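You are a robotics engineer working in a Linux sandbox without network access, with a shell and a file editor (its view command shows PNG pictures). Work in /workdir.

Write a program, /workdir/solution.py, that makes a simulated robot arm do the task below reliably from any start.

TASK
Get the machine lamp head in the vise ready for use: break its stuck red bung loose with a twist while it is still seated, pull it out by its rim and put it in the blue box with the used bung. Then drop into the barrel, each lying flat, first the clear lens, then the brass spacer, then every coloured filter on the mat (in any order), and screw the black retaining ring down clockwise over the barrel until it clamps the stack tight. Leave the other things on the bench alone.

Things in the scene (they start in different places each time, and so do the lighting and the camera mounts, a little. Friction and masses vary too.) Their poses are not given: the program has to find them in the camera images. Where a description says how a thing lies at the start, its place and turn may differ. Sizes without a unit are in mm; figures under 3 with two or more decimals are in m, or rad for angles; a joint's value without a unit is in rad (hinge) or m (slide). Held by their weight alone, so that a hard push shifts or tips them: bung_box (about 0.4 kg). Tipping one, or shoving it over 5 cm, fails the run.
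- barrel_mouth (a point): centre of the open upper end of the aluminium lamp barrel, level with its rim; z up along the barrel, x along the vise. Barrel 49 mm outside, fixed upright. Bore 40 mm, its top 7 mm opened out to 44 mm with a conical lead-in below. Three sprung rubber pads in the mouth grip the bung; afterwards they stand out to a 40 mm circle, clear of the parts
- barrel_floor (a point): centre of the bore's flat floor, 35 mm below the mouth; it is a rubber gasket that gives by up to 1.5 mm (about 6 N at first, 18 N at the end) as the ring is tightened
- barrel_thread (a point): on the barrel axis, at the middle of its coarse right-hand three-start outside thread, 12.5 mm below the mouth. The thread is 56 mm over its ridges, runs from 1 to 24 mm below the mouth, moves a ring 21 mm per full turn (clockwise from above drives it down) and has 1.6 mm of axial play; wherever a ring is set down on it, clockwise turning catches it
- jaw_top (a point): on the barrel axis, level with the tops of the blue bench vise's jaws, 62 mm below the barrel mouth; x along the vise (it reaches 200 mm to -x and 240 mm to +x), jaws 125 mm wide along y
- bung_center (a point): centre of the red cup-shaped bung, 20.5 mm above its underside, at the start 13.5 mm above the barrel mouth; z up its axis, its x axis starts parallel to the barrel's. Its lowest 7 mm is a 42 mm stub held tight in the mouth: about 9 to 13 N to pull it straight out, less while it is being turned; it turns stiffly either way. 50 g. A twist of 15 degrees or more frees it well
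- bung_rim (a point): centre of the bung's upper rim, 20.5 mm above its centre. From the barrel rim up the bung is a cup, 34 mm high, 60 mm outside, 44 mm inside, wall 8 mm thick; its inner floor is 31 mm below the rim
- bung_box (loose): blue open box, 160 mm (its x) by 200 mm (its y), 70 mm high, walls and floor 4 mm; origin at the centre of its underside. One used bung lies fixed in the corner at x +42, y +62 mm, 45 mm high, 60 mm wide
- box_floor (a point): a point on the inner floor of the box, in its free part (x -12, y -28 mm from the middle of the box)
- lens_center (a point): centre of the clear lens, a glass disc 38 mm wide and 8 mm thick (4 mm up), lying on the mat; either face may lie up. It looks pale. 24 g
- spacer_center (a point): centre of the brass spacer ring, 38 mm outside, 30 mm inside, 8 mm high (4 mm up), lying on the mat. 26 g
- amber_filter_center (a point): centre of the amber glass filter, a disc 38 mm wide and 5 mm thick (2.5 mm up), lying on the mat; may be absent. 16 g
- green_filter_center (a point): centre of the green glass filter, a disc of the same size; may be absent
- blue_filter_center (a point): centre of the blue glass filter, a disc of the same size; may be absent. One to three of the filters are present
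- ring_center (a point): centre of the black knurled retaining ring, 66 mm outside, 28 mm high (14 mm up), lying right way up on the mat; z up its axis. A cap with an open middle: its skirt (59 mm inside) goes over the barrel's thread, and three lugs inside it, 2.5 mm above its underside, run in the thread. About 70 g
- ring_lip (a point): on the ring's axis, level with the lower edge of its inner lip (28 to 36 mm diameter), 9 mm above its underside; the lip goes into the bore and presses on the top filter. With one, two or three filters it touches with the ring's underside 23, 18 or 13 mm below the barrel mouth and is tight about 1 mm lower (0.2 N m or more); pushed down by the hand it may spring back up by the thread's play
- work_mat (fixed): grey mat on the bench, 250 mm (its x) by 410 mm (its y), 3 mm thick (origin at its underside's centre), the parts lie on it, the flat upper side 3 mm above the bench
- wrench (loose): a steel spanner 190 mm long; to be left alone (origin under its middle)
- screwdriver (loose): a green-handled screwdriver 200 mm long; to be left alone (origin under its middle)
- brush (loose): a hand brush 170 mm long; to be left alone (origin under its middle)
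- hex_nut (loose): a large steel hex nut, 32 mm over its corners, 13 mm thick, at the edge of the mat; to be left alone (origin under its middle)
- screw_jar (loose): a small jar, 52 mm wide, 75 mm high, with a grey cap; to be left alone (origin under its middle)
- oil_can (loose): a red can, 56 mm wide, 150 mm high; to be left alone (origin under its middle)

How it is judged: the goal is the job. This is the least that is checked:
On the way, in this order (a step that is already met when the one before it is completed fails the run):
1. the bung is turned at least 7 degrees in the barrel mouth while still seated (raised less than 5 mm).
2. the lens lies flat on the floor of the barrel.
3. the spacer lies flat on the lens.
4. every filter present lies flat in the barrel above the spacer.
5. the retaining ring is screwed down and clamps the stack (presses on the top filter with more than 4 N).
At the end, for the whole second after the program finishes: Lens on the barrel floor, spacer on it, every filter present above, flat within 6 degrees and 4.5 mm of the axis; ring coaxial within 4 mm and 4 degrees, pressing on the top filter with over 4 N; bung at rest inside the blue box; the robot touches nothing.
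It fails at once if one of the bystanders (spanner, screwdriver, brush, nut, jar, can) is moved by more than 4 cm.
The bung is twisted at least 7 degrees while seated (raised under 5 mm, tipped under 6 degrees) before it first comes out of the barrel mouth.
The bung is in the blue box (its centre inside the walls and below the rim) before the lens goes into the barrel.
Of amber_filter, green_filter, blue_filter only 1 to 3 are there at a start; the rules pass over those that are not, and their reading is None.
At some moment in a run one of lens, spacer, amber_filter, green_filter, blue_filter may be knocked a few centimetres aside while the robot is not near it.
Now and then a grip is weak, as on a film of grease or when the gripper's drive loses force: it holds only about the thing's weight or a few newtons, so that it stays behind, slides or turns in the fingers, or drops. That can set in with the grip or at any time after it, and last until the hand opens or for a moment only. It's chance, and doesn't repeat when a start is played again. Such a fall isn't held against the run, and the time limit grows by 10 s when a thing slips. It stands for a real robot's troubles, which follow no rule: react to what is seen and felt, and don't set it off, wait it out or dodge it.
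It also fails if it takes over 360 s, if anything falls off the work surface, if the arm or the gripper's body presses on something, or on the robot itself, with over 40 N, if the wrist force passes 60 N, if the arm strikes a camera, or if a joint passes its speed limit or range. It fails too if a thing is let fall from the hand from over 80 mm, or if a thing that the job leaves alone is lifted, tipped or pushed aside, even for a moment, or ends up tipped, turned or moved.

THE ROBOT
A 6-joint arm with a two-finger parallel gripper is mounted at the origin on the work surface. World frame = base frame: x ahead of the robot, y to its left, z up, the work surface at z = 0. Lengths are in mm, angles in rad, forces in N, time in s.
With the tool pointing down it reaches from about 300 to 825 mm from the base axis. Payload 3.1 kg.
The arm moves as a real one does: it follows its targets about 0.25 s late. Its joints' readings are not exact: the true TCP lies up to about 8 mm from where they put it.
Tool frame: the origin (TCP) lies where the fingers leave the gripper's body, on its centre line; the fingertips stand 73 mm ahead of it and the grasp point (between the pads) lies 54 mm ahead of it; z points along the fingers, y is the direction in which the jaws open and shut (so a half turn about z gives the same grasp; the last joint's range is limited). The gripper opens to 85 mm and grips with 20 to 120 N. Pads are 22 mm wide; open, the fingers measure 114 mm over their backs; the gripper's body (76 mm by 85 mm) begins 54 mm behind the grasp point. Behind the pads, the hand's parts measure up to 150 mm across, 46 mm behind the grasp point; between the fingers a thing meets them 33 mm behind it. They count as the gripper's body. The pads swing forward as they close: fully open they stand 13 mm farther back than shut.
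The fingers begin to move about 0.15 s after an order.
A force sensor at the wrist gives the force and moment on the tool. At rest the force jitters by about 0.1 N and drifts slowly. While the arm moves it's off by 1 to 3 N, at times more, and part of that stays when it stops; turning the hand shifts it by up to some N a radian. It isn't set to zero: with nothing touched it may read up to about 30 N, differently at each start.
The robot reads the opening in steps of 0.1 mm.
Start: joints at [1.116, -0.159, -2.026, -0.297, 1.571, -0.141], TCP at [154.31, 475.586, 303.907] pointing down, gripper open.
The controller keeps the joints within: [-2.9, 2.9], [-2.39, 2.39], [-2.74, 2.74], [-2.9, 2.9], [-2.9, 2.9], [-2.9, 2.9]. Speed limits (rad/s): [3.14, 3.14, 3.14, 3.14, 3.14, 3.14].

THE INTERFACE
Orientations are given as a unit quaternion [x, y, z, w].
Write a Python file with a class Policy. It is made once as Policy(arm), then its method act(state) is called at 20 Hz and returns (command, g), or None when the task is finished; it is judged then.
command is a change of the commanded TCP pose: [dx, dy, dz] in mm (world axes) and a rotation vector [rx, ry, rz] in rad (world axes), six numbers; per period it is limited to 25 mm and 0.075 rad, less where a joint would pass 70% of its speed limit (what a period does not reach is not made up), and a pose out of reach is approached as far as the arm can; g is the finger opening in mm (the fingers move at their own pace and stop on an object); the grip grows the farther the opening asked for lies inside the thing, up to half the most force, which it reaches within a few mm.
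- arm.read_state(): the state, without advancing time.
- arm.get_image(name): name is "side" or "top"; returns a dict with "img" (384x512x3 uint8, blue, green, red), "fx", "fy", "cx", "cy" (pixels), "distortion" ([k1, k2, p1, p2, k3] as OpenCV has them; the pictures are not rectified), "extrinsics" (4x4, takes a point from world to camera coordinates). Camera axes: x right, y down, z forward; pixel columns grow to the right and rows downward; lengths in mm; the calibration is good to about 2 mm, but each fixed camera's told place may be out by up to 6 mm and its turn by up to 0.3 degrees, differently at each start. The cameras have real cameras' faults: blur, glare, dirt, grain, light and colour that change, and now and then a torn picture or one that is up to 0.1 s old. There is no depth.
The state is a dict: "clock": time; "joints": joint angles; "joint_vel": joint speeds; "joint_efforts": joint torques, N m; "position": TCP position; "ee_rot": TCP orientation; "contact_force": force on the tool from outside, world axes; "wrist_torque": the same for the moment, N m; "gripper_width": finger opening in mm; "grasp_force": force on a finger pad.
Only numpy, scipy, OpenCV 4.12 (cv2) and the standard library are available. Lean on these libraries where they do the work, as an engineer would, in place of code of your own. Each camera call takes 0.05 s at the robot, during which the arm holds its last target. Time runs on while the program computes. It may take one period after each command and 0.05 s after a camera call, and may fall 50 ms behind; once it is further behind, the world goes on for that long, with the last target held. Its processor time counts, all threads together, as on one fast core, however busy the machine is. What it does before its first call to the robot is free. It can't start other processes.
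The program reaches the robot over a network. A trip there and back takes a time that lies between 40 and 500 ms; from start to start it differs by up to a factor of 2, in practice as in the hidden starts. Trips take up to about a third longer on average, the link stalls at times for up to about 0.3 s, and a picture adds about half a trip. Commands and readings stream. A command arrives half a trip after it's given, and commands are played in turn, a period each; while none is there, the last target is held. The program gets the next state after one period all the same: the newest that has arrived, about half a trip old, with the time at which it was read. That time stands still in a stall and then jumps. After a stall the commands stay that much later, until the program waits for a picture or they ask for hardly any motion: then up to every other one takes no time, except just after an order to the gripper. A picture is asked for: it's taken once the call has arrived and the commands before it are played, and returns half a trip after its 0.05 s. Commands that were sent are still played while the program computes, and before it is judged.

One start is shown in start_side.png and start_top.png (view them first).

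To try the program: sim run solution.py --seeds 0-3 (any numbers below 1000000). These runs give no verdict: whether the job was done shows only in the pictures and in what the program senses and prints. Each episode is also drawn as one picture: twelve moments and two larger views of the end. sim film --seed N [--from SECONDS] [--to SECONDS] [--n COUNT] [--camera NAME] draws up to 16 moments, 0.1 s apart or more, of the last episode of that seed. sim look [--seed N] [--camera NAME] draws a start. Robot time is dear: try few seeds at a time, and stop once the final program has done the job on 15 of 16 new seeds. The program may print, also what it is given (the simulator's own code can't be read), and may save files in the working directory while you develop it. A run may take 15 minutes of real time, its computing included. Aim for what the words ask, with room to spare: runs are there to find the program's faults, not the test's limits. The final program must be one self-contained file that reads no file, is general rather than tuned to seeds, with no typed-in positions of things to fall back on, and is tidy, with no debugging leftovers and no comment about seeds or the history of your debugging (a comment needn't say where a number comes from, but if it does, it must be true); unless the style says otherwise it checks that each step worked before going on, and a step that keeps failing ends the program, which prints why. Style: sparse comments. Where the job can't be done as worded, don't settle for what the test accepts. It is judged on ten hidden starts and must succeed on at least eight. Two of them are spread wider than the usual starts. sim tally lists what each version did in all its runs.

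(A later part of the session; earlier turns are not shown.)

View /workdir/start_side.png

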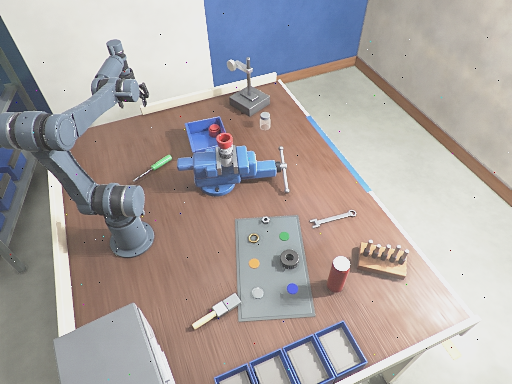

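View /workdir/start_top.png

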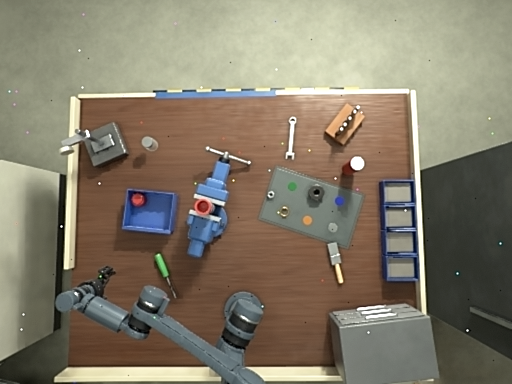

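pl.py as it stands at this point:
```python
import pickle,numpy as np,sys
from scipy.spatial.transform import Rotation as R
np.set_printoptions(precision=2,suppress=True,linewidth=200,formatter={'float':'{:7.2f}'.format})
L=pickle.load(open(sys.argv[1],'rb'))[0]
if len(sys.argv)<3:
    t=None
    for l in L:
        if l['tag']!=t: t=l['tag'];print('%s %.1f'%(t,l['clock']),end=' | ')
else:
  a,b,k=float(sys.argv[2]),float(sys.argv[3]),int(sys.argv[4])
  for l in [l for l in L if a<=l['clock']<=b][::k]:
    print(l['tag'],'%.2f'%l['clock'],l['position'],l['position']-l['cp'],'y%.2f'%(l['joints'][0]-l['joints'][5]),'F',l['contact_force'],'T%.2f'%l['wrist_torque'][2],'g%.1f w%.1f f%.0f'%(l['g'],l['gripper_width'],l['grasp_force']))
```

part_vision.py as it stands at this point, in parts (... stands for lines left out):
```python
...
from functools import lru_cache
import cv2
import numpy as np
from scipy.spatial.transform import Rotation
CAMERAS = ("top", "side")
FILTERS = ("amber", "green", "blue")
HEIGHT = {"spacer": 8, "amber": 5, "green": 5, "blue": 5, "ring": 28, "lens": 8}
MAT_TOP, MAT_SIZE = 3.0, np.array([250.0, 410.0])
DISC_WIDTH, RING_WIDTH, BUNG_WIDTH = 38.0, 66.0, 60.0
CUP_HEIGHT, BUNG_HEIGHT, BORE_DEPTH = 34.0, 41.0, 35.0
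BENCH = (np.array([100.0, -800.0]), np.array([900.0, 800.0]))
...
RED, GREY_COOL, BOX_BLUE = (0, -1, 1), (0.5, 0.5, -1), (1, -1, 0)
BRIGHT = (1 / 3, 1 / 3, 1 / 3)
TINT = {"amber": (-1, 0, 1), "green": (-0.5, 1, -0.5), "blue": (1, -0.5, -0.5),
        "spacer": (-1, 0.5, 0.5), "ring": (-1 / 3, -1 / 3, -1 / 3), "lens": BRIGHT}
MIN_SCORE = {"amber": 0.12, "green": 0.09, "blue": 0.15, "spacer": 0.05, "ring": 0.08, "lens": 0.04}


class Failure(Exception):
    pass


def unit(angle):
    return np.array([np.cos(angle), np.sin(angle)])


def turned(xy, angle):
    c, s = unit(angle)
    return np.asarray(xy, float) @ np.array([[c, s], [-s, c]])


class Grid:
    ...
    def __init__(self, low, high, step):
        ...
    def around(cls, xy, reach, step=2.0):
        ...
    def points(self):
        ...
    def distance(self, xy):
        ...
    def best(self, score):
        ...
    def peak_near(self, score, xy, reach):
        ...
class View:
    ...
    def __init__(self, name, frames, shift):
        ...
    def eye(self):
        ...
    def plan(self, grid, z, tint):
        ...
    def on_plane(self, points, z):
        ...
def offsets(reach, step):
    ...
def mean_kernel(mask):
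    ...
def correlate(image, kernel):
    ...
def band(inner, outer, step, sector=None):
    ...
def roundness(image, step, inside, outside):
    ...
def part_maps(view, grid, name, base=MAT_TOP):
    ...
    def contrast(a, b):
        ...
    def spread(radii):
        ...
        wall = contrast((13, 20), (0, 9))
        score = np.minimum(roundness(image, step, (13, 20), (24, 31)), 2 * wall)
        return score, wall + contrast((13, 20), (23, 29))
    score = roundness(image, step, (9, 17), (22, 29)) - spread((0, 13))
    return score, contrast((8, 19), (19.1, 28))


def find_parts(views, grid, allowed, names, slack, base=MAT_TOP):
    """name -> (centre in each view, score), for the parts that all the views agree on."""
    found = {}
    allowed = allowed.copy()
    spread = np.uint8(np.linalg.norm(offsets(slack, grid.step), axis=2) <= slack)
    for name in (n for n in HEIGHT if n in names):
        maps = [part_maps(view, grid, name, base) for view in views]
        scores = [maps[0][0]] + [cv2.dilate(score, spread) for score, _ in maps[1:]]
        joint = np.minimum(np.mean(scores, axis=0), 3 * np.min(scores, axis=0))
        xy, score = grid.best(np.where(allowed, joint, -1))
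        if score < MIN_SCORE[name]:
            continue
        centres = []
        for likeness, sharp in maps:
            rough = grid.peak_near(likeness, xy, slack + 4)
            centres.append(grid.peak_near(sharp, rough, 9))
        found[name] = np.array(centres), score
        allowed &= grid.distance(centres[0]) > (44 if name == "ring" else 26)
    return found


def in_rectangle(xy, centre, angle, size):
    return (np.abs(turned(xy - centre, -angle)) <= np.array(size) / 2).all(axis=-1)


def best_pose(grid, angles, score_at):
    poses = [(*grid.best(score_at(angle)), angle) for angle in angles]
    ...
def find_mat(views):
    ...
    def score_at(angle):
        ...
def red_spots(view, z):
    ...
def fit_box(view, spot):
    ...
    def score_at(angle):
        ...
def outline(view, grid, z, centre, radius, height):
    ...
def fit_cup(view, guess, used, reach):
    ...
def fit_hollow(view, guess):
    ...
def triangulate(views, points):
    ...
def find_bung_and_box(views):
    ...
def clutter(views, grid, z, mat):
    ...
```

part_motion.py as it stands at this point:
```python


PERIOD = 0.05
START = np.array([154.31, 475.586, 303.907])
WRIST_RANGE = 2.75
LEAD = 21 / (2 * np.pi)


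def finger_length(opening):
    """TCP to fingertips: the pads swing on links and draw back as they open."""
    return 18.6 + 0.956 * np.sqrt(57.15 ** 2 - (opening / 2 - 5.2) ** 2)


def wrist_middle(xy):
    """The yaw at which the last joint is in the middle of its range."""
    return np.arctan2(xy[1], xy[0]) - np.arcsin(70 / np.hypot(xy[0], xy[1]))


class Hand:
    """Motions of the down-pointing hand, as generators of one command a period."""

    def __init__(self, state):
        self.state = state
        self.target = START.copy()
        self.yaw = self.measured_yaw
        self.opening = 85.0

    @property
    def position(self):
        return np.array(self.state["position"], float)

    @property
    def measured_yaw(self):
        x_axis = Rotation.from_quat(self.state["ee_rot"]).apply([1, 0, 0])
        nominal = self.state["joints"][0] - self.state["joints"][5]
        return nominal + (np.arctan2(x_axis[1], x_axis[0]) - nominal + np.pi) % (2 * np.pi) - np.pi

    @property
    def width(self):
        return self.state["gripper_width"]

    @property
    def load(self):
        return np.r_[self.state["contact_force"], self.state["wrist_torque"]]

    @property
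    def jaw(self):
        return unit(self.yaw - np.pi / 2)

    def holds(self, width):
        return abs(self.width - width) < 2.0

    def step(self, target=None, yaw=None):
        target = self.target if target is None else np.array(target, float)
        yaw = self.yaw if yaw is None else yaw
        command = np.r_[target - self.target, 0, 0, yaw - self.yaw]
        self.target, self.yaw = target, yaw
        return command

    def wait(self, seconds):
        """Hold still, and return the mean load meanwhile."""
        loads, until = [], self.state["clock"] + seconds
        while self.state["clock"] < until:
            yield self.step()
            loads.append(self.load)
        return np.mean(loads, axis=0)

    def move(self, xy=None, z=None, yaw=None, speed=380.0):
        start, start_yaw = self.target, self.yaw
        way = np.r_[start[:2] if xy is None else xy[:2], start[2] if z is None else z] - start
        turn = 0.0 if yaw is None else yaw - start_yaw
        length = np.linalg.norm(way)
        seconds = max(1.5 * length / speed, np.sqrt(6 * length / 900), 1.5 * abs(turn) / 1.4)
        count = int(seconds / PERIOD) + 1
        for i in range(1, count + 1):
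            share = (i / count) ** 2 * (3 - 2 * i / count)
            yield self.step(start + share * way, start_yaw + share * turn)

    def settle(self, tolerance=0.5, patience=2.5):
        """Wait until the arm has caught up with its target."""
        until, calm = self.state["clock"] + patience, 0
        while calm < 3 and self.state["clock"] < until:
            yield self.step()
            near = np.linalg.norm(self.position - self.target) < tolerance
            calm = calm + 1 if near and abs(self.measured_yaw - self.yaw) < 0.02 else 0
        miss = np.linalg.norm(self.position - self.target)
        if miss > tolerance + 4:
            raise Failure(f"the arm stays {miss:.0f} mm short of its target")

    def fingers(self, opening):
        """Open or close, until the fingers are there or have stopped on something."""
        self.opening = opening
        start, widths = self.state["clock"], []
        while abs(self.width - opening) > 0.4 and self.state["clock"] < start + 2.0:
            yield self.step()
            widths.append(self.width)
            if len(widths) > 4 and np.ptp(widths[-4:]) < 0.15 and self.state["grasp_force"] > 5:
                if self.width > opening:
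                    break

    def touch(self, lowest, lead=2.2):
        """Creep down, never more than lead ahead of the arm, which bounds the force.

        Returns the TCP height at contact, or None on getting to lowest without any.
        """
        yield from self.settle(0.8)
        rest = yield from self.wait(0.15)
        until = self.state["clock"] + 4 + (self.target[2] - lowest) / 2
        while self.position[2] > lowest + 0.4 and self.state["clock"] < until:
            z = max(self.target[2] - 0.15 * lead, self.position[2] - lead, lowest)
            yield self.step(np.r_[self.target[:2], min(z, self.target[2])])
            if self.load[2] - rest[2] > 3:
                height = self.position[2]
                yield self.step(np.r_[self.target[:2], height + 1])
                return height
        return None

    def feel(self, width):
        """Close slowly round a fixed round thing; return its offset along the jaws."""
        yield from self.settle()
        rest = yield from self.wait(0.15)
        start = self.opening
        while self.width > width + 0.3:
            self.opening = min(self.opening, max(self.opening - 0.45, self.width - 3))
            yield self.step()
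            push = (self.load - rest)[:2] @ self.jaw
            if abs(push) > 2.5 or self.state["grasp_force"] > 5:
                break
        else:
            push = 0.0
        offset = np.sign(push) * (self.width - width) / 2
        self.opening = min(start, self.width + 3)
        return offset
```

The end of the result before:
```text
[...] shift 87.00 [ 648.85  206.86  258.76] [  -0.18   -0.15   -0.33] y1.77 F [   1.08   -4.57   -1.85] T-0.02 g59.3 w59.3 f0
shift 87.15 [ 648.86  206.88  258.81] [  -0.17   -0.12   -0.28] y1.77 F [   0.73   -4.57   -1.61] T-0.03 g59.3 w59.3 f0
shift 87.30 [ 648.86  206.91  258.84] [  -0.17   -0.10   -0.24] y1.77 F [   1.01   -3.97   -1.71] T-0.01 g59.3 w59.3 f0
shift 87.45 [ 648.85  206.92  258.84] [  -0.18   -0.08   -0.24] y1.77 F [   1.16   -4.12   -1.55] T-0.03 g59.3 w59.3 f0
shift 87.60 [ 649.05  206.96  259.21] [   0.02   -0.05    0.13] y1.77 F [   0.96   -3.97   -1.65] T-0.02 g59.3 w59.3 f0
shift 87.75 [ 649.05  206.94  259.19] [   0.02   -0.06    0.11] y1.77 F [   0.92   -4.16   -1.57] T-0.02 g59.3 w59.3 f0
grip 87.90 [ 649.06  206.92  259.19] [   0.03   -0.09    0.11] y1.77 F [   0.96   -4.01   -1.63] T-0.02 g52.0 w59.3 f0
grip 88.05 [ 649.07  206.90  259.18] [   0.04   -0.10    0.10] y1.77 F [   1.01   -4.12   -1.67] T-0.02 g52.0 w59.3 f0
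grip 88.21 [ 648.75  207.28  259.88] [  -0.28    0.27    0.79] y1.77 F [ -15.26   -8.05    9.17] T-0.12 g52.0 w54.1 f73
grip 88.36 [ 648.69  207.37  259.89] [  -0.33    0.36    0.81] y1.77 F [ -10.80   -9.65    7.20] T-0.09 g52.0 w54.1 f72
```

```bash
cd /workdir; python3 - <<'E'
s=open('part_vision.py').read()
s=s.replace('''class Failure(Exception):
    pass
''','''class Failure(Exception):
    """A step cannot be done; the program ends."""


class Retry(Exception):
    """A try at a step went wrong; another may work."""
''')
a=s.index('def find_parts');b=s.index('def in_rectangle')
s=s[:a]+'''def find_parts(views, grid, allowed, names, slack=6, base=MAT_TOP, before=None):
    """name -> its centre in each view, for the parts that the views agree on within slack.

    With earlier views given, only what has appeared since counts.
    """
    found = {}
    allowed = allowed.copy()
    nearby = np.uint8(np.linalg.norm(offsets(slack, grid.step), axis=2) <= slack)
    for name in (n for n in HEIGHT if n in names):
        maps = [part_maps(view, grid, name, base) for view in views]
        scores = [likeness for likeness, _ in maps]
        for i, view in enumerate(before or []):
            old = cv2.dilate(part_maps(view, grid, name, base)[0], nearby)
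            scores[i] = scores[i] - 1.5 * np.maximum(old, 0)
        scores[1:] = [cv2.dilate(score, nearby) for score in scores[1:]]
        joint = np.minimum(np.mean(scores, axis=0), 3 * np.min(scores, axis=0))
        xy, score = grid.best(np.where(allowed, joint, -1))
        if score < MIN_SCORE[name]:
            continue
        found[name] = np.array([grid.peak_near(sharp, grid.peak_near(likeness, xy, slack + 4), 9)
                                for likeness, sharp in maps])
        allowed &= grid.distance(xy) > (44 if name == "ring" else 26)
    return found


'''+s[b:]
open('part_vision.py','w').write(s)

s=open('part_motion.py').read()
s=s.replace('''    def holds(self, width):
        return abs(self.width - width) < 2.0
''','''    @property
    def empty(self):
        return self.width < self.opening + 0.4
''')
a=s.index('    def feel')
s=s[:a]+'''    def grip_fixed(self, width):
        """Grip a fixed round thing, first moving along the jaws to where it is felt."""
        yield from self.settle(0.8)
        rest = yield from self.wait(0.15)
        while self.width > width + 0.3:
            self.opening = min(self.opening, max(self.opening - 0.4, self.width - 2.6))
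            yield self.step()
            push = (self.load - rest)[:2] @ self.jaw
            if abs(push) > 2 and self.width > width + 1:
                offset = np.sign(push) * (self.width - width - 0.6) / 2
                self.opening = self.width + 2
                yield from self.move(self.position[:2] + offset * self.jaw)
                yield from self.settle(0.8, 1.5)
                break
        yield from self.fingers(width - 6)
        yield from self.wait(0.3)

    def holding(self, motion, name):
        """Run a motion, breaking off if the thing leaves the fingers."""
        for command in motion:
            yield command
            if self.empty:
                raise Retry(f"the {name} slipped from the fingers")
'''
s=s.replace("tolerance=0.5, patience=2.5","tolerance=0.5, patience=2.0").replace('''        if miss > tolerance + 4:
            raise Failure(f"the arm stays {miss:.0f} mm short of its target")
''','''        if miss > tolerance + 6:
            raise Failure(f"the arm stays {miss:.0f} mm short of its target")
''')
open('part_motion.py','w').write(s)
E
cat > part_job.py <<'E'


class Policy:
    def __init__(self, arm):
        self.arm = arm
        self.hand = None
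        self.job = self.run()
        self.shift = {name: np.zeros(3) for name in CAMERAS}
        self.level = MAT_TOP  # heights are as the arm reads them
        self.stack = 0.0

    def act(self, state):
        self.hand = self.hand or Hand(state)
        self.hand.state = state
        try:
            return next(self.job), self.hand.opening
        except StopIteration:
            return None
        except Failure as failure:
            print(f"Stopped: {failure}")
            return None

    def run(self):
        yield from self.tries("finding the things", self.survey)
        yield from self.tries("matching the cameras to the arm", self.calibrate)
        yield from self.tries("taking the bung to the box", self.remove_bung)
        yield from self.tries("feeling for the barrel's rim", self.find_mouth)
        for name in ["lens", "spacer"] + [n for n in FILTERS if n in self.parts]:
            yield from self.tries(f"putting in the {name}", self.insert, name)
        yield from self.tries("setting the ring on the barrel", self.set_ring)
        yield from self.tries("tightening the ring", self.tighten)
        yield from self.hand.move(z=self.hand.target[2] + 80)
        yield from self.hand.settle(3)
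        print("Done: the stack is in the barrel and the ring is tight.")

    def tries(self, what, step, *args):
        for _ in range(4):
            try:
                return (yield from step(*args))
            except Retry as retry:
                reason = retry
                print(f"{self.hand.state['clock']:.0f} s, {what}: {reason}")
        raise Failure(f"{what} keeps failing: {reason}")

    # Seeing

    def look(self, count=2, cameras=CAMERAS):
        frames = [[self.arm.get_image(name) for name in cameras] for _ in range(count)]
        return [View(name, pictures, self.shift[name])
                for name, pictures in zip(cameras, zip(*frames))]

    def parts_on_mat(self, views, names, slack=6):
        grid = Grid.around(self.mat[0], 245)
        inner = in_rectangle(grid.points(), *self.mat, MAT_SIZE - 40)
        return find_parts(views, grid, inner, names, slack)

    def survey(self):
        yield self.hand.step()
        self.first = self.views = self.look(3)
        self.mat = find_mat(self.first)
        found = self.parts_on_mat(self.first, HEIGHT, 30)
        gaps = [top - side for name, (top, side) in found.items() if name in FILTERS]
        if not gaps:
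            raise Retry("no filter is to be seen")
        gap = np.median(gaps, axis=0)
        self.shift["top"][:2] -= gap / 2
        self.shift["side"][:2] += gap / 2
        self.parts = {n: c[-1] for n, c in self.parts_on_mat(self.first, HEIGHT).items()}
        for name in ("lens", "spacer", "ring"):
            if name not in self.parts:
                raise Retry(f"the {name} is not to be seen")
        self.cup, self.box = find_bung_and_box(self.first)
        self.clear = self.cup[2] + CUP_HEIGHT / 2 + 35

    def locate(self, name):
        """Look for a part from a pose that leaves the view free: on the mat, else anywhere."""
        hand = self.hand
        yield from self.travel(self.axis)
        yield from hand.settle(10)
        self.views = self.look()
        found = self.parts_on_mat(self.views, self.parts)
        if name not in found:
            yield from self.travel(START)
            yield from hand.settle(3)
            self.views = self.look(3)
            found = self.parts_on_mat(self.views, self.parts)
        if name not in found:
            grid = Grid(*BENCH, 3.0)
            found = find_parts(self.views, grid, grid.distance(np.zeros(2)) > 250, [name], 9,
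                               base=0.0, before=self.first)
        self.parts.update({n: c[-1] for n, c in found.items()})
        return name in found

    def sight(self, name, reach):
        """The part's place in the side view, which sees under the hovering hand, or None."""
        grid = Grid.around(self.parts[name], reach + 50)
        allowed = grid.distance(self.parts[name]) < reach
        found = find_parts(self.look(1, ["side"]), grid, allowed, [name])
        return found[name][0] if found else None

    def free_yaw(self, name, opening):
        """The yaw from which the open hand can make a quarter turn with least in its way."""
        xy = self.parts[name]
        grid = Grid.around(xy, 150)
        low, high = (clutter(self.views, grid, z, self.mat) for z in (MAT_TOP + 5, 100))
        for other, place in self.parts.items():
            low |= grid.distance(place) < (RING_WIDTH if other == "ring" else DISC_WIDTH) / 2
        low &= grid.distance(xy) > (RING_WIDTH if name == "ring" else DISC_WIDTH) / 2 + 6

        def in_the_way(yaw):
            count = 0
            for margin in (0, 8, 16):
                for mask, size in ((low, (22, opening + 24)), (high, (76, 140))):
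                    points = grid.points()[mask]
                    count += in_rectangle(points, xy, yaw, np.add(size, margin)).sum()
            return count

        yaws = wrist_middle(xy) + np.radians(np.arange(-135, 136, 15))
        counts = [in_the_way(yaw) for yaw in yaws]
        costs = [sum(counts[i:i + 7]) + 0.1 * abs(i - 6) for i in range(13)]
        return yaws[np.argmin(costs)]

    # Moving

    def travel(self, xy, yaw=None, tips=None):
        """Up, across at a height that clears the vise, and down to the given fingertip height."""
        hand = self.hand
        length = finger_length(hand.opening)
        if np.linalg.norm(hand.target[:2] - xy[:2]) > 1 or yaw is not None:
            if np.linalg.norm(hand.target[:2] - xy[:2]) > 1:
                yield from hand.move(z=max(hand.target[2], self.clear + length))
            yield from hand.move(xy, yaw=wrist_middle(xy) if yaw is None else yaw)
        yield from hand.move(z=(self.clear if tips is None else tips) + length)

    def pick(self, name, opening, doubt=3.0):
        """Centre a part in the hand with two pinches a quarter turn apart, and keep hold."""
        hand = self.hand
        width = RING_WIDTH if name == "ring" else DISC_WIDTH
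        hand.opening = opening
        yaw = self.free_yaw(name, opening)
        yield from self.travel(self.parts[name], yaw, self.level + 105)
        yield from hand.settle(12)
        seen = self.sight(name, 12)
        if seen is None:
            seen = self.sight(name, 90)
        if seen is not None and np.linalg.norm(seen - self.parts[name]) > 5:
            self.parts[name] = seen
            yield from hand.move(seen, yaw=self.free_yaw(name, opening))
        length = finger_length(opening)
        yield from hand.move(z=self.level + max(HEIGHT[name], 8) + doubt + length)
        if name == "ring":
            height = self.level + 8 + finger_length(width)
            if (yield from hand.touch(height, 3.0)) is not None:
                raise Retry("a finger came down on something")
        else:
            contact = yield from hand.touch(self.level - doubt - 5 + length)
            if contact is None:
                raise Retry("there is nothing under the fingers")
            if contact - length > self.level + doubt + 0.5:
                raise Retry("a finger came down on something")
            if in_rectangle(self.parts[name], *self.mat, MAT_SIZE):
                self.level = contact - length
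            yield from hand.move(z=contact - length + 1.2 + finger_length(width))
        for turn in (0, np.pi / 2):
            yield from hand.fingers(opening)
            yield from hand.move(yaw=hand.yaw + turn)
            yield from hand.settle(0.6, 1.5)
            yield from hand.fingers(width - (6 if name == "ring" else 3.5))
        if hand.empty or hand.width > width + 2:
            yield from hand.fingers(opening)
            raise Retry(f"the fingers did not close on the {name}")

    # The job

    def calibrate(self):
        """Centre a filter under the hand; where it is then seen gives the cameras' error."""
        hand = self.hand
        name = min((n for n in FILTERS if n in self.parts),
                   key=lambda n: np.linalg.norm(self.parts[n] - self.cup[:2]))
        yield from self.pick(name, 82, doubt=10)
        place = hand.position[:2]
        yield from hand.fingers(50)
        yield from hand.move(z=hand.target[2] + 105)
        yield from hand.settle(8)
        seen = [self.sight(name, 30) for _ in range(2)]
        if seen[0] is None or seen[1] is None or np.linalg.norm(seen[0] - seen[1]) > 2:
            raise Retry(f"the {name} filter is not seen clearly after centring it")
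        error = place - np.mean(seen, axis=0)
        for shift in self.shift.values():
            shift[:2] += error
        self.parts = {n: xy + error for n, xy in self.parts.items()} | {name: place}
        self.mat = self.mat[0] + error, self.mat[1]
        self.box = self.box[0] + error, self.box[1]
        self.cup += np.r_[error, self.level - MAT_TOP]
        self.axis = self.cup[:2]

    def remove_bung(self):
        hand = self.hand
        rim = self.cup[2] + CUP_HEIGHT / 2
        hand.opening = 85
        yield from self.travel(self.axis, wrist_middle(self.axis) - 1.2, rim + 8)
        contact = yield from hand.touch(rim - 21 + finger_length(BUNG_WIDTH), 3.0)
        if contact is not None:
            raise Retry("a finger came down on the bung")
        for turn in (0, np.pi / 2):
            yield from hand.fingers(76 if turn else 85)
            yield from hand.move(self.axis, yaw=hand.yaw + turn)
            rest = hand.load
            yield from hand.grip_fixed(BUNG_WIDTH)
            if hand.empty:
                raise Retry("the bung is not between the fingers")
            self.axis = self.axis + hand.jaw * ((hand.position[:2] - self.axis) @ hand.jaw)
        yield from hand.move(self.axis, yaw=hand.yaw + 0.7)
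        yield from hand.settle(2, 1.0)
        yield from hand.holding(hand.move(z=hand.target[2] + 16, yaw=hand.yaw + 0.8, speed=16), "bung")
        yield from hand.holding(hand.move(z=hand.target[2] + 45, speed=80), "bung")
        centre, angle = self.box
        place = centre + turned((-16, -12), angle)
        yield from hand.holding(self.travel(place, angle, self.level + 45), "bung")
        yield from hand.settle(3)
        yield from hand.fingers(70)

    def find_mouth(self):
        hand = self.hand
        guess = self.cup[2] - CUP_HEIGHT / 2
        yield from hand.move(z=self.clear + finger_length(40))
        hand.opening = 40
        yield from self.travel(self.axis, tips=guess + 9)
        contact = yield from hand.touch(guess - 16 + finger_length(40))
        if contact is None:
            raise Retry("it is not where the bung was")
        self.mouth = contact - finger_length(40)
        self.clear = self.mouth + 30

    def insert(self, name):
        hand = self.hand
        if not (yield from self.locate(name)):
            raise Retry(f"the {name} is not to be seen")
        yield from self.pick(name, 60)
        yield from hand.holding(self.travel(self.axis, wrist_middle(self.axis), self.mouth + 2), name)
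        yield from hand.holding(hand.settle(0.4), name)
        yield from hand.fingers(44)
        yield from self.check_stack(name)

    def check_stack(self, name):
        """Feel down the bore for the top of the part just dropped."""
        hand = self.hand
        opening = 10 if name == "spacer" else 0
        yield from hand.move(z=self.mouth + 5 + finger_length(opening))
        yield from hand.fingers(opening)
        expected = self.mouth - BORE_DEPTH + self.stack + HEIGHT[name] + finger_length(opening)
        contact = yield from hand.touch(expected - 3.5, 3.0)
        if contact is None:
            raise Retry(f"the {name} is not in the barrel")
        if contact > expected + 2:
            raise Failure(f"the {name} does not lie flat in the barrel")
        self.stack += HEIGHT[name]
        del self.parts[name]

    def set_ring(self):
        hand = self.hand
        if not (yield from self.locate("ring")):
            raise Retry("the ring is not to be seen")
        yield from self.pick("ring", 85)
        yaw = wrist_middle(self.axis) + WRIST_RANGE
        yield from hand.holding(self.travel(self.axis, yaw, self.mouth + 11), "ring")
        yield from hand.settle(0.4)
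        self.rest = yield from hand.wait(0.2)
        contact = yield from hand.touch(self.mouth - 6 + finger_length(RING_WIDTH))
        if contact is None:
            raise Retry("the ring does not meet the thread")

    def tighten(self):
        hand = self.hand
        middle = wrist_middle(self.axis)
        for _ in range(3):
            tight = False
            while hand.yaw > middle - WRIST_RANGE and not tight:
                turn = 0.045
                z = max(hand.target[2] - LEAD * turn, hand.position[2] - 3)
                yield hand.step(np.r_[self.axis, z], hand.yaw - turn)
                tight = hand.load[5] - self.rest[5] > 0.6
            if tight:
                yield from hand.move(z=hand.position[2], yaw=hand.measured_yaw)
            yield from hand.wait(0.7)
            yield from hand.fingers(78)
            if tight:
                break
            yield from hand.move(yaw=middle + WRIST_RANGE)
            yield from hand.settle(1)
            yield from hand.fingers(RING_WIDTH - 6)
        top = self.mouth - BORE_DEPTH + self.stack + HEIGHT["ring"] - 9 - 1
        yield from hand.move(z=top + 9 + finger_length(44))
        yield from hand.settle(3)
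        yield from hand.fingers(44)
        contact = yield from hand.touch(top - 4 + finger_length(44))
        print("ring top", contact - finger_length(44) - top)
E
cat > dev_tail.py <<'E'


import pickle, os, time, inspect
_P=Policy
class Policy(_P):
    def __init__(s, arm):
        super().__init__(arm); s.log=[]; s.ims=[]; s.k='%d'%(time.time()*10%1e7)
        np.set_printoptions(precision=1,suppress=True,linewidth=200)
        g=arm.get_image
        class A:
            def get_image(_,n):
                i=g(n); s.ims.append((s.hand.state['clock'],n,i)); return i
        s.arm=A()
    def tag(s):
        g=s.job;t=[]
        while g is not None and g.gi_frame is not None:
            n=g.gi_code.co_name
            if n not in('run','tries'): t.append(n)
            g=g.gi_yieldfrom or (g.gi_frame.f_locals.get('motion') if n=='holding' else None)
        return '.'.join(t)
    def act(s, st):
        try: r=super().act(st)
        except Exception:
            import traceback; print(traceback.format_exc()); r=None
        h=s.hand
        s.log.append(dict(st,cp=h.target.copy(),cy=h.yaw,g=h.opening,tag=s.tag()))
        if r is None or (st['clock']>352 and len(s.log)%20==0):
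            info={k:getattr(s,k,None) for k in('shift','cup','axis','mouth','level','box','mat','parts')}
            pickle.dump((s.log,s.ims,info),open('data/r%s.pkl'%s.k,'wb'))
            print('log r'+s.k, 'axis-cup',np.array(getattr(s,'axis',[0,0]))-s.cup[:2],'mouth %.1f vis-mouth %.1f level %.1f'%(getattr(s,'mouth',0),s.cup[2]-17-getattr(s,'mouth',0),s.level),'shift',s.shift['top'][:2],s.shift['side'][:2])
            if _T: print(' '.join(_T))
        return r
_T=[]
_touch=Hand.touch
def touch(s,lowest,*a,**k):
    r=yield from _touch(s,lowest,*a,**k)
    _T.append('%.0fs:%s'%(s.state['clock'],'-' if r is None else '%.1f'%(r-lowest)))
    return r
Hand.touch=touch
E
cat > mk.sh <<'E'
cat part_vision.py part_motion.py part_job.py > solution.py; cat solution.py dev_tail.py > dev.py
E
sh mk.sh; sim run dev.py --seeds 2
```

```text
seed 2: ran (242.45 s, 6.73 s of it while the program computed)
  peaks (forces smoothed over 0.04 s; joint_speed as a share of its limit): {'wrist_N': 36.23, 'joint_speed': 0.56}
  printed:
    108 s, putting in the spacer: the spacer slipped from the fingers
    164 s, putting in the amber: there is nothing under the fingers
    189 s, putting in the amber: there is nothing under the fingers
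    215 s, putting in the amber: there is nothing under the fingers
    241 s, putting in the amber: there is nothing under the fingers
    Stopped: putting in the amber keeps failing: there is nothing under the fingers
    log r2243666 axis-cup [-3.5 -0.1] mouth 210.0 vis-mouth 4.3 level 1.7 shift [-7.5  4. ] [-7.9 -1.1]
    15s:13.5 32s:- 61s:11.7 72s:8.2 90s:3.2 102s:8.0 124s:8.0 141s:0.4 164s:- 189s:- 215s:- 241s:-
seed 2 drawn, picture: /workdir/pics/film_19_2.png
1 run
```

```bash
cd /workdir; python3 pl.py data/r2243666.pkl | sed 's/insert\.//g' | cut -c1-4200; echo; python3 pl.py data/r2243666.pkl 105.5 108.3 3; echo; python3 pl.py data/r2243666.pkl 131 146 6
```

View /workdir/pics/film_19_2.png

```text
survey 0.0 | calibrate.pick.travel.move 0.0 | calibrate.pick.settle 8.5 | calibrate.pick.move 9.0 | calibrate.pick.touch.touch.settle 10.1 | calibrate.pick.touch.touch.wait 10.9 | calibrate.pick.touch.touch 11.0 | calibrate.pick.move 15.5 | calibrate.pick.settle 15.8 | calibrate.pick.fingers 16.5 | calibrate.pick.move 18.1 | calibrate.pick.settle 19.8 | calibrate.pick.fingers 20.4 | calibrate.fingers 21.3 | calibrate.move 21.7 | calibrate.settle 22.6 | remove_bung.travel.move 23.1 | remove_bung.touch.touch.settle 26.9 | remove_bung.touch.touch.wait 27.9 | remove_bung.touch.touch 28.0 | remove_bung.move 32.0 | remove_bung.grip_fixed.settle 32.1 | remove_bung.grip_fixed.wait 32.2 | remove_bung.grip_fixed 32.4 | remove_bung.grip_fixed.move 35.9 | remove_bung.grip_fixed.settle 36.1 | remove_bung.grip_fixed.fingers 36.9 | remove_bung.grip_fixed.wait 37.5 | remove_bung.fingers 37.8 | remove_bung.move 38.3 | remove_bung.grip_fixed.settle 40.0 | remove_bung.grip_fixed.wait 40.6 | remove_bung.grip_fixed 40.7 | remove_bung.grip_fixed.move 42.7 | remove_bung.grip_fixed.settle 42.9 | remove_bung.grip_fixed.fingers 43.7 | remove_bung.grip_fixed.wait 44.3 | remove_bung.move 44.6 | remove_bung.settle 45.3 | remove_bung.holding.move 46.0 | remove_bung.holding.travel.move 48.4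 | remove_bung.settle 52.2 | remove_bung.fingers 52.9 | find_mouth.move 53.3 | find_mouth.travel.move 54.6 | find_mouth.touch.touch.settle 56.5 | find_mouth.touch.touch.wait 57.3 | find_mouth.touch.touch 57.5 | locate.travel.move 60.9 | locate.settle 61.3 | pick.travel.move 61.7 | pick.settle 66.7 | pick.move 67.1 | pick.touch.touch.settle 68.2 | pick.touch.touch.wait 69.0 | pick.touch.touch 69.2 | pick.move 71.8 | pick.settle 72.1 | pick.fingers 72.9 | pick.move 74.1 | pick.settle 75.8 | pick.fingers 76.4 | holding.travel.move 77.1 | holding.settle 81.0 | fingers 81.9 | check_stack.move 82.3 | check_stack.fingers 82.5 | check_stack.touch.touch.settle 83.2 | check_stack.touch.touch.wait 83.5 | check_stack.touch.touch 83.6 | locate.travel.move 89.6 | locate.settle 90.3 | pick.travel.move 90.7 | pick.settle 97.2 | pick.move 97.7 | pick.touch.touch.settle 98.8 | pick.touch.touch.wait 99.7 | pick.touch.touch 99.8 | pick.move 102.5 | pick.settle 102.7 | pick.fingers 103.6 | pick.move 104.9 | pick.settle 106.6 | pick.fingers 107.2 | holding.travel.move 107.9 | locate.travel.move 108.4 | locate.settle 111.4 | pick.travel.move 111.9 | pick.settle 118.3 | pick.move 118.9 | pick.touch.touch.settle 120.0 | pick.touch.touch.wait 120.8 | pick.touch.touch 121.0 | pick.move 123.6 | pick.settle 123.8 | pick.fingers 124.7 | pick.move 126.0 | pick.settle 127.7 | pick.fingers 128.4 | holding.travel.move 129.1 | holding.settle 132.7 | fingers 133.6 | check_stack.move 134.1 | check_stack.fingers 134.3 | check_stack.touch.touch.settle 134.9 | check_stack.touch.touch.wait 135.2 | check_stack.touch.touch 135.3 | locate.travel.move 140.8 | locate.settle 141.4 | pick.travel.move 141.9 | pick.settle 146.6 | pick.move 147.2 | pick.touch.touch.settle 148.2 | pick.touch.touch.wait 150.3 | pick.touch.touch 150.4 | locate.travel.move 164.0 | locate.settle 167.2 | pick.travel.move 167.6 | pick.settle 172.2 | pick.move 172.6 | pick.touch.touch.settle 173.7 | pick.touch.touch.wait 175.8 | pick.touch.touch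 176.0 | locate.travel.move 189.5 | locate.settle 192.7 | pick.travel.move 193.2 | pick.settle 197.8 | pick.move 198.3 | pick.touch.touch.settle 199.4 | pick.touch.touch.wait 201.5 | pick.touch.touch 201.7 | locate.travel.move 215.2 | locate.settle 218.4 | pick.travel.move 219.1 | pick.settle 223.7 | pick.move 224.1 | pick.touch.touch.settle 225.2 | pick.touch.touch.wait 227.3 | pick.touch.touch 227.5 |  241.0 | 

insert.pick.move 105.54 [ 497.50 -193.03   74.43] [  -0.39   -0.16   -0.14] y-2.77 F [  -0.81   -0.66   -6.10] T0.00 g60.0 w60.0 f0
insert.pick.move 105.69 [ 497.49 -193.02   74.41] [  -0.40   -0.14   -0.16] y-2.65 F [  -0.60   -0.45   -6.81] T0.03 g60.0 w60.0 f0
insert.pick.move 105.84 [ 497.50 -193.04   74.44] [  -0.38   -0.16   -0.13] y-2.50 F [   0.31   -1.01   -6.06] T0.01 g60.0 w60.0 f0
insert.pick.move 105.97 [ 497.50 -193.04   74.44] [  -0.38   -0.16   -0.13] y-2.35 F [  -0.71   -0.53   -6.55] T0.03 g60.0 w60.0 f0
insert.pick.move 106.14 [ 497.49 -193.03   74.43] [  -0.39   -0.16   -0.15] y-2.12 F [  -0.73    0.08   -6.53] T0.03 g60.0 w60.0 f0
insert.pick.move 106.28 [ 497.49 -193.03   74.43] [  -0.39   -0.16   -0.14] y-1.95 F [   0.31   -0.85   -6.53] T0.02 g60.0 w60.0 f0
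insert.pick.move 106.43 [ 497.49 -193.03   74.43] [  -0.40   -0.16   -0.15] y-1.74 F [  -0.64   -2.28   -6.32] T0.02 g60.0 w60.0 f0
insert.pick.settle 106.59 [ 497.49 -193.04   74.43] [  -0.40   -0.16   -0.15] y-1.56 F [  -1.39   -1.18   -6.08] T0.02 g60.0 w60.0 f0
insert.pick.settle 106.74 [ 497.50 -193.03   74.43] [  -0.39   -0.16   -0.14] y-1.43 F [  -0.30   -2.02   -5.89] T0.01 g60.0 w60.0 f0
insert.pick.settle 106.89 [ 497.49 -193.03   74.43] [  -0.40   -0.16   -0.15] y-1.34 F [  -0.03   -1.78   -7.19] T0.01 g60.0 w60.0 f0
insert.pick.settle 107.04 [ 497.50 -193.03   74.43] [  -0.39   -0.16   -0.14] y-1.31 F [  -0.74   -1.67   -6.47] T0.02 g60.0 w60.0 f0
insert.pick.fingers 107.19 [ 497.49 -193.03   74.43] [  -0.39   -0.16   -0.15] y-1.29 F [  -0.40   -1.46   -6.54] T0.03 g34.5 w60.0 f0
insert.pick.fingers 107.34 [ 497.49 -193.03   74.42] [  -0.40   -0.16   -0.15] y-1.29 F [  -0.62   -1.48   -6.50] T0.02 g34.5 w60.0 f0
insert.pick.fingers 107.49 [ 497.50 -193.03   74.43] [  -0.39   -0.15   -0.14] y-1.29 F [  -0.63   -1.35   -6.62] T0.02 g34.5 w60.0 f0
insert.pick.fingers 107.64 [ 497.52 -193.04   74.44] [  -0.37   -0.17   -0.13] y-1.29 F [  -1.04   -1.31   -7.05] T0.03 g34.5 w41.8 f0
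insert.pick.fingers 107.78 [ 498.08 -193.31   74.99] [   0.19   -0.43    0.41] y-1.29 F [  -0.77   -1.51   -4.90] T0.02 g34.5 w35.3 f41
insert.holding.travel.move 107.94 [ 498.05 -193.29   74.96] [   0.16   -0.41   -3.61] y-1.29 F [  -0.30   -1.30   -6.82] T0.01 g34.5 w35.9 f27
insert.holding.travel.move 108.09 [ 498.02 -193.29   74.91] [   0.14   -0.41  -22.62] y-1.29 F [  -0.62   -1.41   -6.69] T0.02 g34.5 w37.1 f1
insert.holding.travel.move 108.24 [ 497.98 -193.29   75.10] [   0.09   -0.42  -53.07] y-1.29 F [  -0.92   -1.49   -7.69] T0.01 g34.5 w37.1 f1

insert.holding.travel.move 131.04 [ 490.88 -172.30  314.56] [  27.01 -118.27    2.58] y-1.20 F [  -0.07   -0.54   -7.35] T0.02 g34.5 w35.3 f41
insert.holding.travel.move 131.33 [ 476.78 -105.10  315.72] [  37.97 -156.98    3.74] y-0.95 F [  -0.89   -1.98   -6.56] T0.01 g34.5 w35.3 f41
insert.holding.travel.move 131.64 [ 455.19   -5.09  316.16] [  40.57 -159.29    4.18] y-0.57 F [  -1.39   -0.54   -8.21] T0.01 g34.5 w35.3 f41
insert.holding.travel.move 131.94 [ 431.59   99.35  316.04] [  35.23 -132.04    4.06] y-0.17 F [   0.55   -0.56   -6.46] T-0.00 g34.5 w35.3 f41
insert.holding.travel.move 132.24 [ 404.25  192.76  311.76] [  15.11  -69.14   -0.22] y0.18 F [  -0.07   -1.08   -8.32] T-0.01 g34.5 w35.3 f41
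insert.holding.travel.move 132.54 [ 389.79  247.85  312.02] [   0.65  -14.05   20.78] y0.39 F [  -0.34   -1.73   -7.33] T-0.02 g34.5 w35.3 f41
insert.holding.settle 132.84 [ 390.78  261.49  307.06] [   1.63   -0.41   23.08] y0.44 F [  -0.35   -1.24   -4.72] T-0.01 g34.5 w35.3 f41
insert.holding.settle 133.12 [ 389.56  261.88  288.13] [   0.42   -0.02    4.16] y0.44 F [   0.39   -2.05   -7.33] T-0.01 g34.5 w35.3 f41
insert.holding.settle 133.44 [ 389.25  261.93  284.53] [   0.10    0.03    0.55] y0.44 F [  -0.08   -1.85   -6.74] T-0.02 g34.5 w35.3 f41
insert.fingers 133.74 [ 389.15  261.92  284.07] [   0.01    0.02    0.09] y0.44 F [  -0.21   -1.92   -6.73] T-0.02 g44.0 w35.3 f41
insert.fingers 134.04 [ 389.15  261.92  284.04] [   0.00    0.02    0.06] y0.44 F [  -0.46   -1.71   -6.46] T-0.02 g44.0 w43.5 f0
insert.check_stack.fingers 134.32 [ 389.14  261.91  284.00] [  -0.01    0.01   -4.21] y0.44 F [  -0.28   -1.84   -6.76] T-0.02 g10.0 w44.0 f0
insert.check_stack.fingers 134.62 [ 388.46  261.59  283.00] [  -0.68   -0.31   -5.21] y0.44 F [  -0.12   -1.42   -6.83] T-0.00 g10.0 w43.4 f0
insert.check_stack.touch.touch.settle 134.94 [ 388.90  261.80  286.36] [  -0.24   -0.10   -1.85] y0.44 F [  -0.12   -1.65   -6.44] T-0.01 g10.0 w10.0 f0
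insert.check_stack.touch.touch.wait 135.24 [ 389.08  261.88  287.89] [  -0.06   -0.02   -0.31] y0.44 F [   0.03   -1.97   -6.83] T-0.01 g10.0 w10.0 f0
insert.check_stack.touch.touch 135.54 [ 389.12  261.90  288.15] [  -0.03    0.00    2.20] y0.44 F [  -0.29   -1.75   -6.74] T-0.02 g10.0 w10.0 f0
insert.check_stack.touch.touch 135.85 [ 389.11  261.90  288.16] [  -0.03    0.00    3.00] y0.44 F [  -0.34   -1.88   -6.61] T-0.02 g10.0 w10.0 f0
insert.check_stack.touch.touch 136.14 [ 390.00  262.31  289.36] [   0.86    0.41    4.21] y0.44 F [  -0.29   -1.93   -6.36] T-0.00 g10.0 w10.0 f0
insert.check_stack.touch.touch 136.44 [ 389.26  261.96  286.15] [   0.12    0.06    2.82] y0.44 F [   0.08   -1.76   -6.96] T-0.01 g10.0 w10.0 f0
insert.check_stack.touch.touch 136.74 [ 389.16  261.92  284.58] [   0.02    0.02    3.00] y0.44 F [  -0.57   -1.92   -6.50] T-0.01 g10.0 w10.0 f0
insert.check_stack.touch.touch 137.04 [ 389.13  261.91  282.57] [  -0.01    0.01    3.00] y0.44 F [  -0.09   -1.69   -6.60] T-0.01 g10.0 w10.0 f0
insert.check_stack.touch.touch 137.32 [ 389.13  261.90  280.72] [  -0.01    0.00    3.00] y0.44 F [  -0.33   -1.52   -6.76] T-0.02 g10.0 w10.0 f0
insert.check_stack.touch.touch 137.64 [ 389.13  261.91  278.72] [  -0.01    0.01    3.00] y0.44 F [  -0.23   -2.03   -6.41] T-0.01 g10.0 w10.0 f0
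insert.check_stack.touch.touch 137.94 [ 389.13  261.90  276.77] [  -0.01    0.00    3.00] y0.44 F [  -0.45   -1.71   -6.65] T-0.02 g10.0 w10.0 f0
insert.check_stack.touch.touch 138.24 [ 389.13  261.91  274.84] [  -0.01    0.01    3.00] y0.44 F [  -0.05   -1.86   -6.77] T-0.01 g10.0 w10.0 f0
insert.check_stack.touch.touch 138.54 [ 389.13  261.90  272.91] [  -0.01    0.00    3.00] y0.44 F [  -0.42   -1.66   -6.71] T-0.01 g10.0 w10.0 f0
insert.check_stack.touch.touch 138.85 [ 389.13  261.91  270.93] [  -0.01    0.01    3.00] y0.44 F [  -0.28   -1.75   -6.94] T-0.01 g10.0 w10.0 f0
insert.check_stack.touch.touch 139.14 [ 389.13  261.90  269.02] [  -0.01    0.00    3.00] y0.44 F [  -0.02   -1.81   -6.76] T-0.02 g10.0 w10.0 f0
insert.check_stack.touch.touch 139.44 [ 389.13  261.91  267.12] [  -0.01    0.01    3.00] y0.44 F [  -0.34   -1.51   -6.51] T-0.02 g10.0 w10.0 f0
insert.check_stack.touch.touch 139.74 [ 389.13  261.91  265.18] [  -0.01    0.01    3.00] y0.44 F [  -0.12   -1.67   -6.77] T-0.01 g10.0 w10.0 f0
insert.check_stack.touch.touch 140.04 [ 389.12  261.91  263.23] [  -0.02    0.01    2.52] y0.44 F [  -0.14   -1.97   -6.72] T-0.01 g10.0 w10.0 f0
insert.check_stack.touch.touch 140.33 [ 389.26  261.94  261.74] [   0.12    0.04    1.04] y0.44 F [  -0.35   -2.18   -5.23] T-0.01 g10.0 w10.0 f1
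insert.check_stack.touch.touch 140.57 [ 389.31  261.92  261.25] [   0.16    0.02    0.55] y0.44 F [  -0.41   -2.19   -3.99] T-0.01 g10.0 w10.0 f1
insert.locate.travel.move 140.94 [ 389.30  261.84  260.95] [   0.16   -0.06   -9.10] y0.44 F [  -0.02   -2.04   -3.17] T-0.00 g10.0 w10.0 f1
insert.locate.travel.move 141.24 [ 389.00  261.67  260.59] [  -0.15   -0.23  -44.63] y0.44 F [   1.09   -1.49   -3.69] T-0.03 g10.0 w10.0 f1
insert.locate.settle 141.54 [ 388.54  261.12  280.70] [  -0.60   -0.78  -32.51] y0.44 F [   0.59   -2.95   -6.88] T-0.02 g10.0 w10.0 f2
insert.locate.settle 141.84 [ 389.01  261.68  306.49] [  -0.13   -0.22   -6.72] y0.44 F [  -0.56   -1.70   -6.82] T-0.03 g10.0 w10.0 f2
insert.pick.travel.move 143.87 [ 389.09  261.96  313.20] [  -0.93   19.90   -0.01] y0.44 F [  -0.09   -1.89   -7.03] T-0.02 g60.0 w10.0 f2
insert.pick.travel.move 144.17 [ 390.26  256.15  317.67] [  -2.67   79.21    4.47] y0.41 F [  -0.38   -1.26   -5.93] T0.00 g60.0 w15.7 f46
insert.pick.travel.move 144.47 [ 392.54  211.24  315.42] [  -4.48  125.79    2.21] y0.23 F [  -0.06   -0.99   -5.54] T-0.01 g60.0 w15.7 f46
insert.pick.travel.move 144.76 [ 396.94  137.48  315.83] [  -4.45  150.12    2.63] y-0.08 F [  -1.21   -1.76  -10.17] T-0.00 g60.0 w15.7 f46
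insert.pick.travel.move 145.07 [ 402.11   40.86  315.84] [  -3.06  138.40    2.64] y-0.48 F [  -0.76    0.43   -7.13] T0.01 g60.0 w15.7 f46
insert.pick.travel.move 145.37 [ 402.45  -50.05  310.91] [  -5.05   99.42   -2.30] y-0.87 F [  -1.05   -2.99   -6.84] T0.01 g60.0 w15.7 f46
insert.pick.travel.move 145.56 [ 403.59 -100.15  311.26] [  -4.23   56.74    6.47] y-1.08 F [   0.92   -1.62   -4.90] T0.02 g60.0 w15.7 f46
insert.pick.travel.move 145.96 [ 405.55 -152.81  312.58] [  -2.27    4.08   58.33] y-1.29 F [  -0.27   -0.89   -7.48] T0.02 g60.0 w15.7 f46
```

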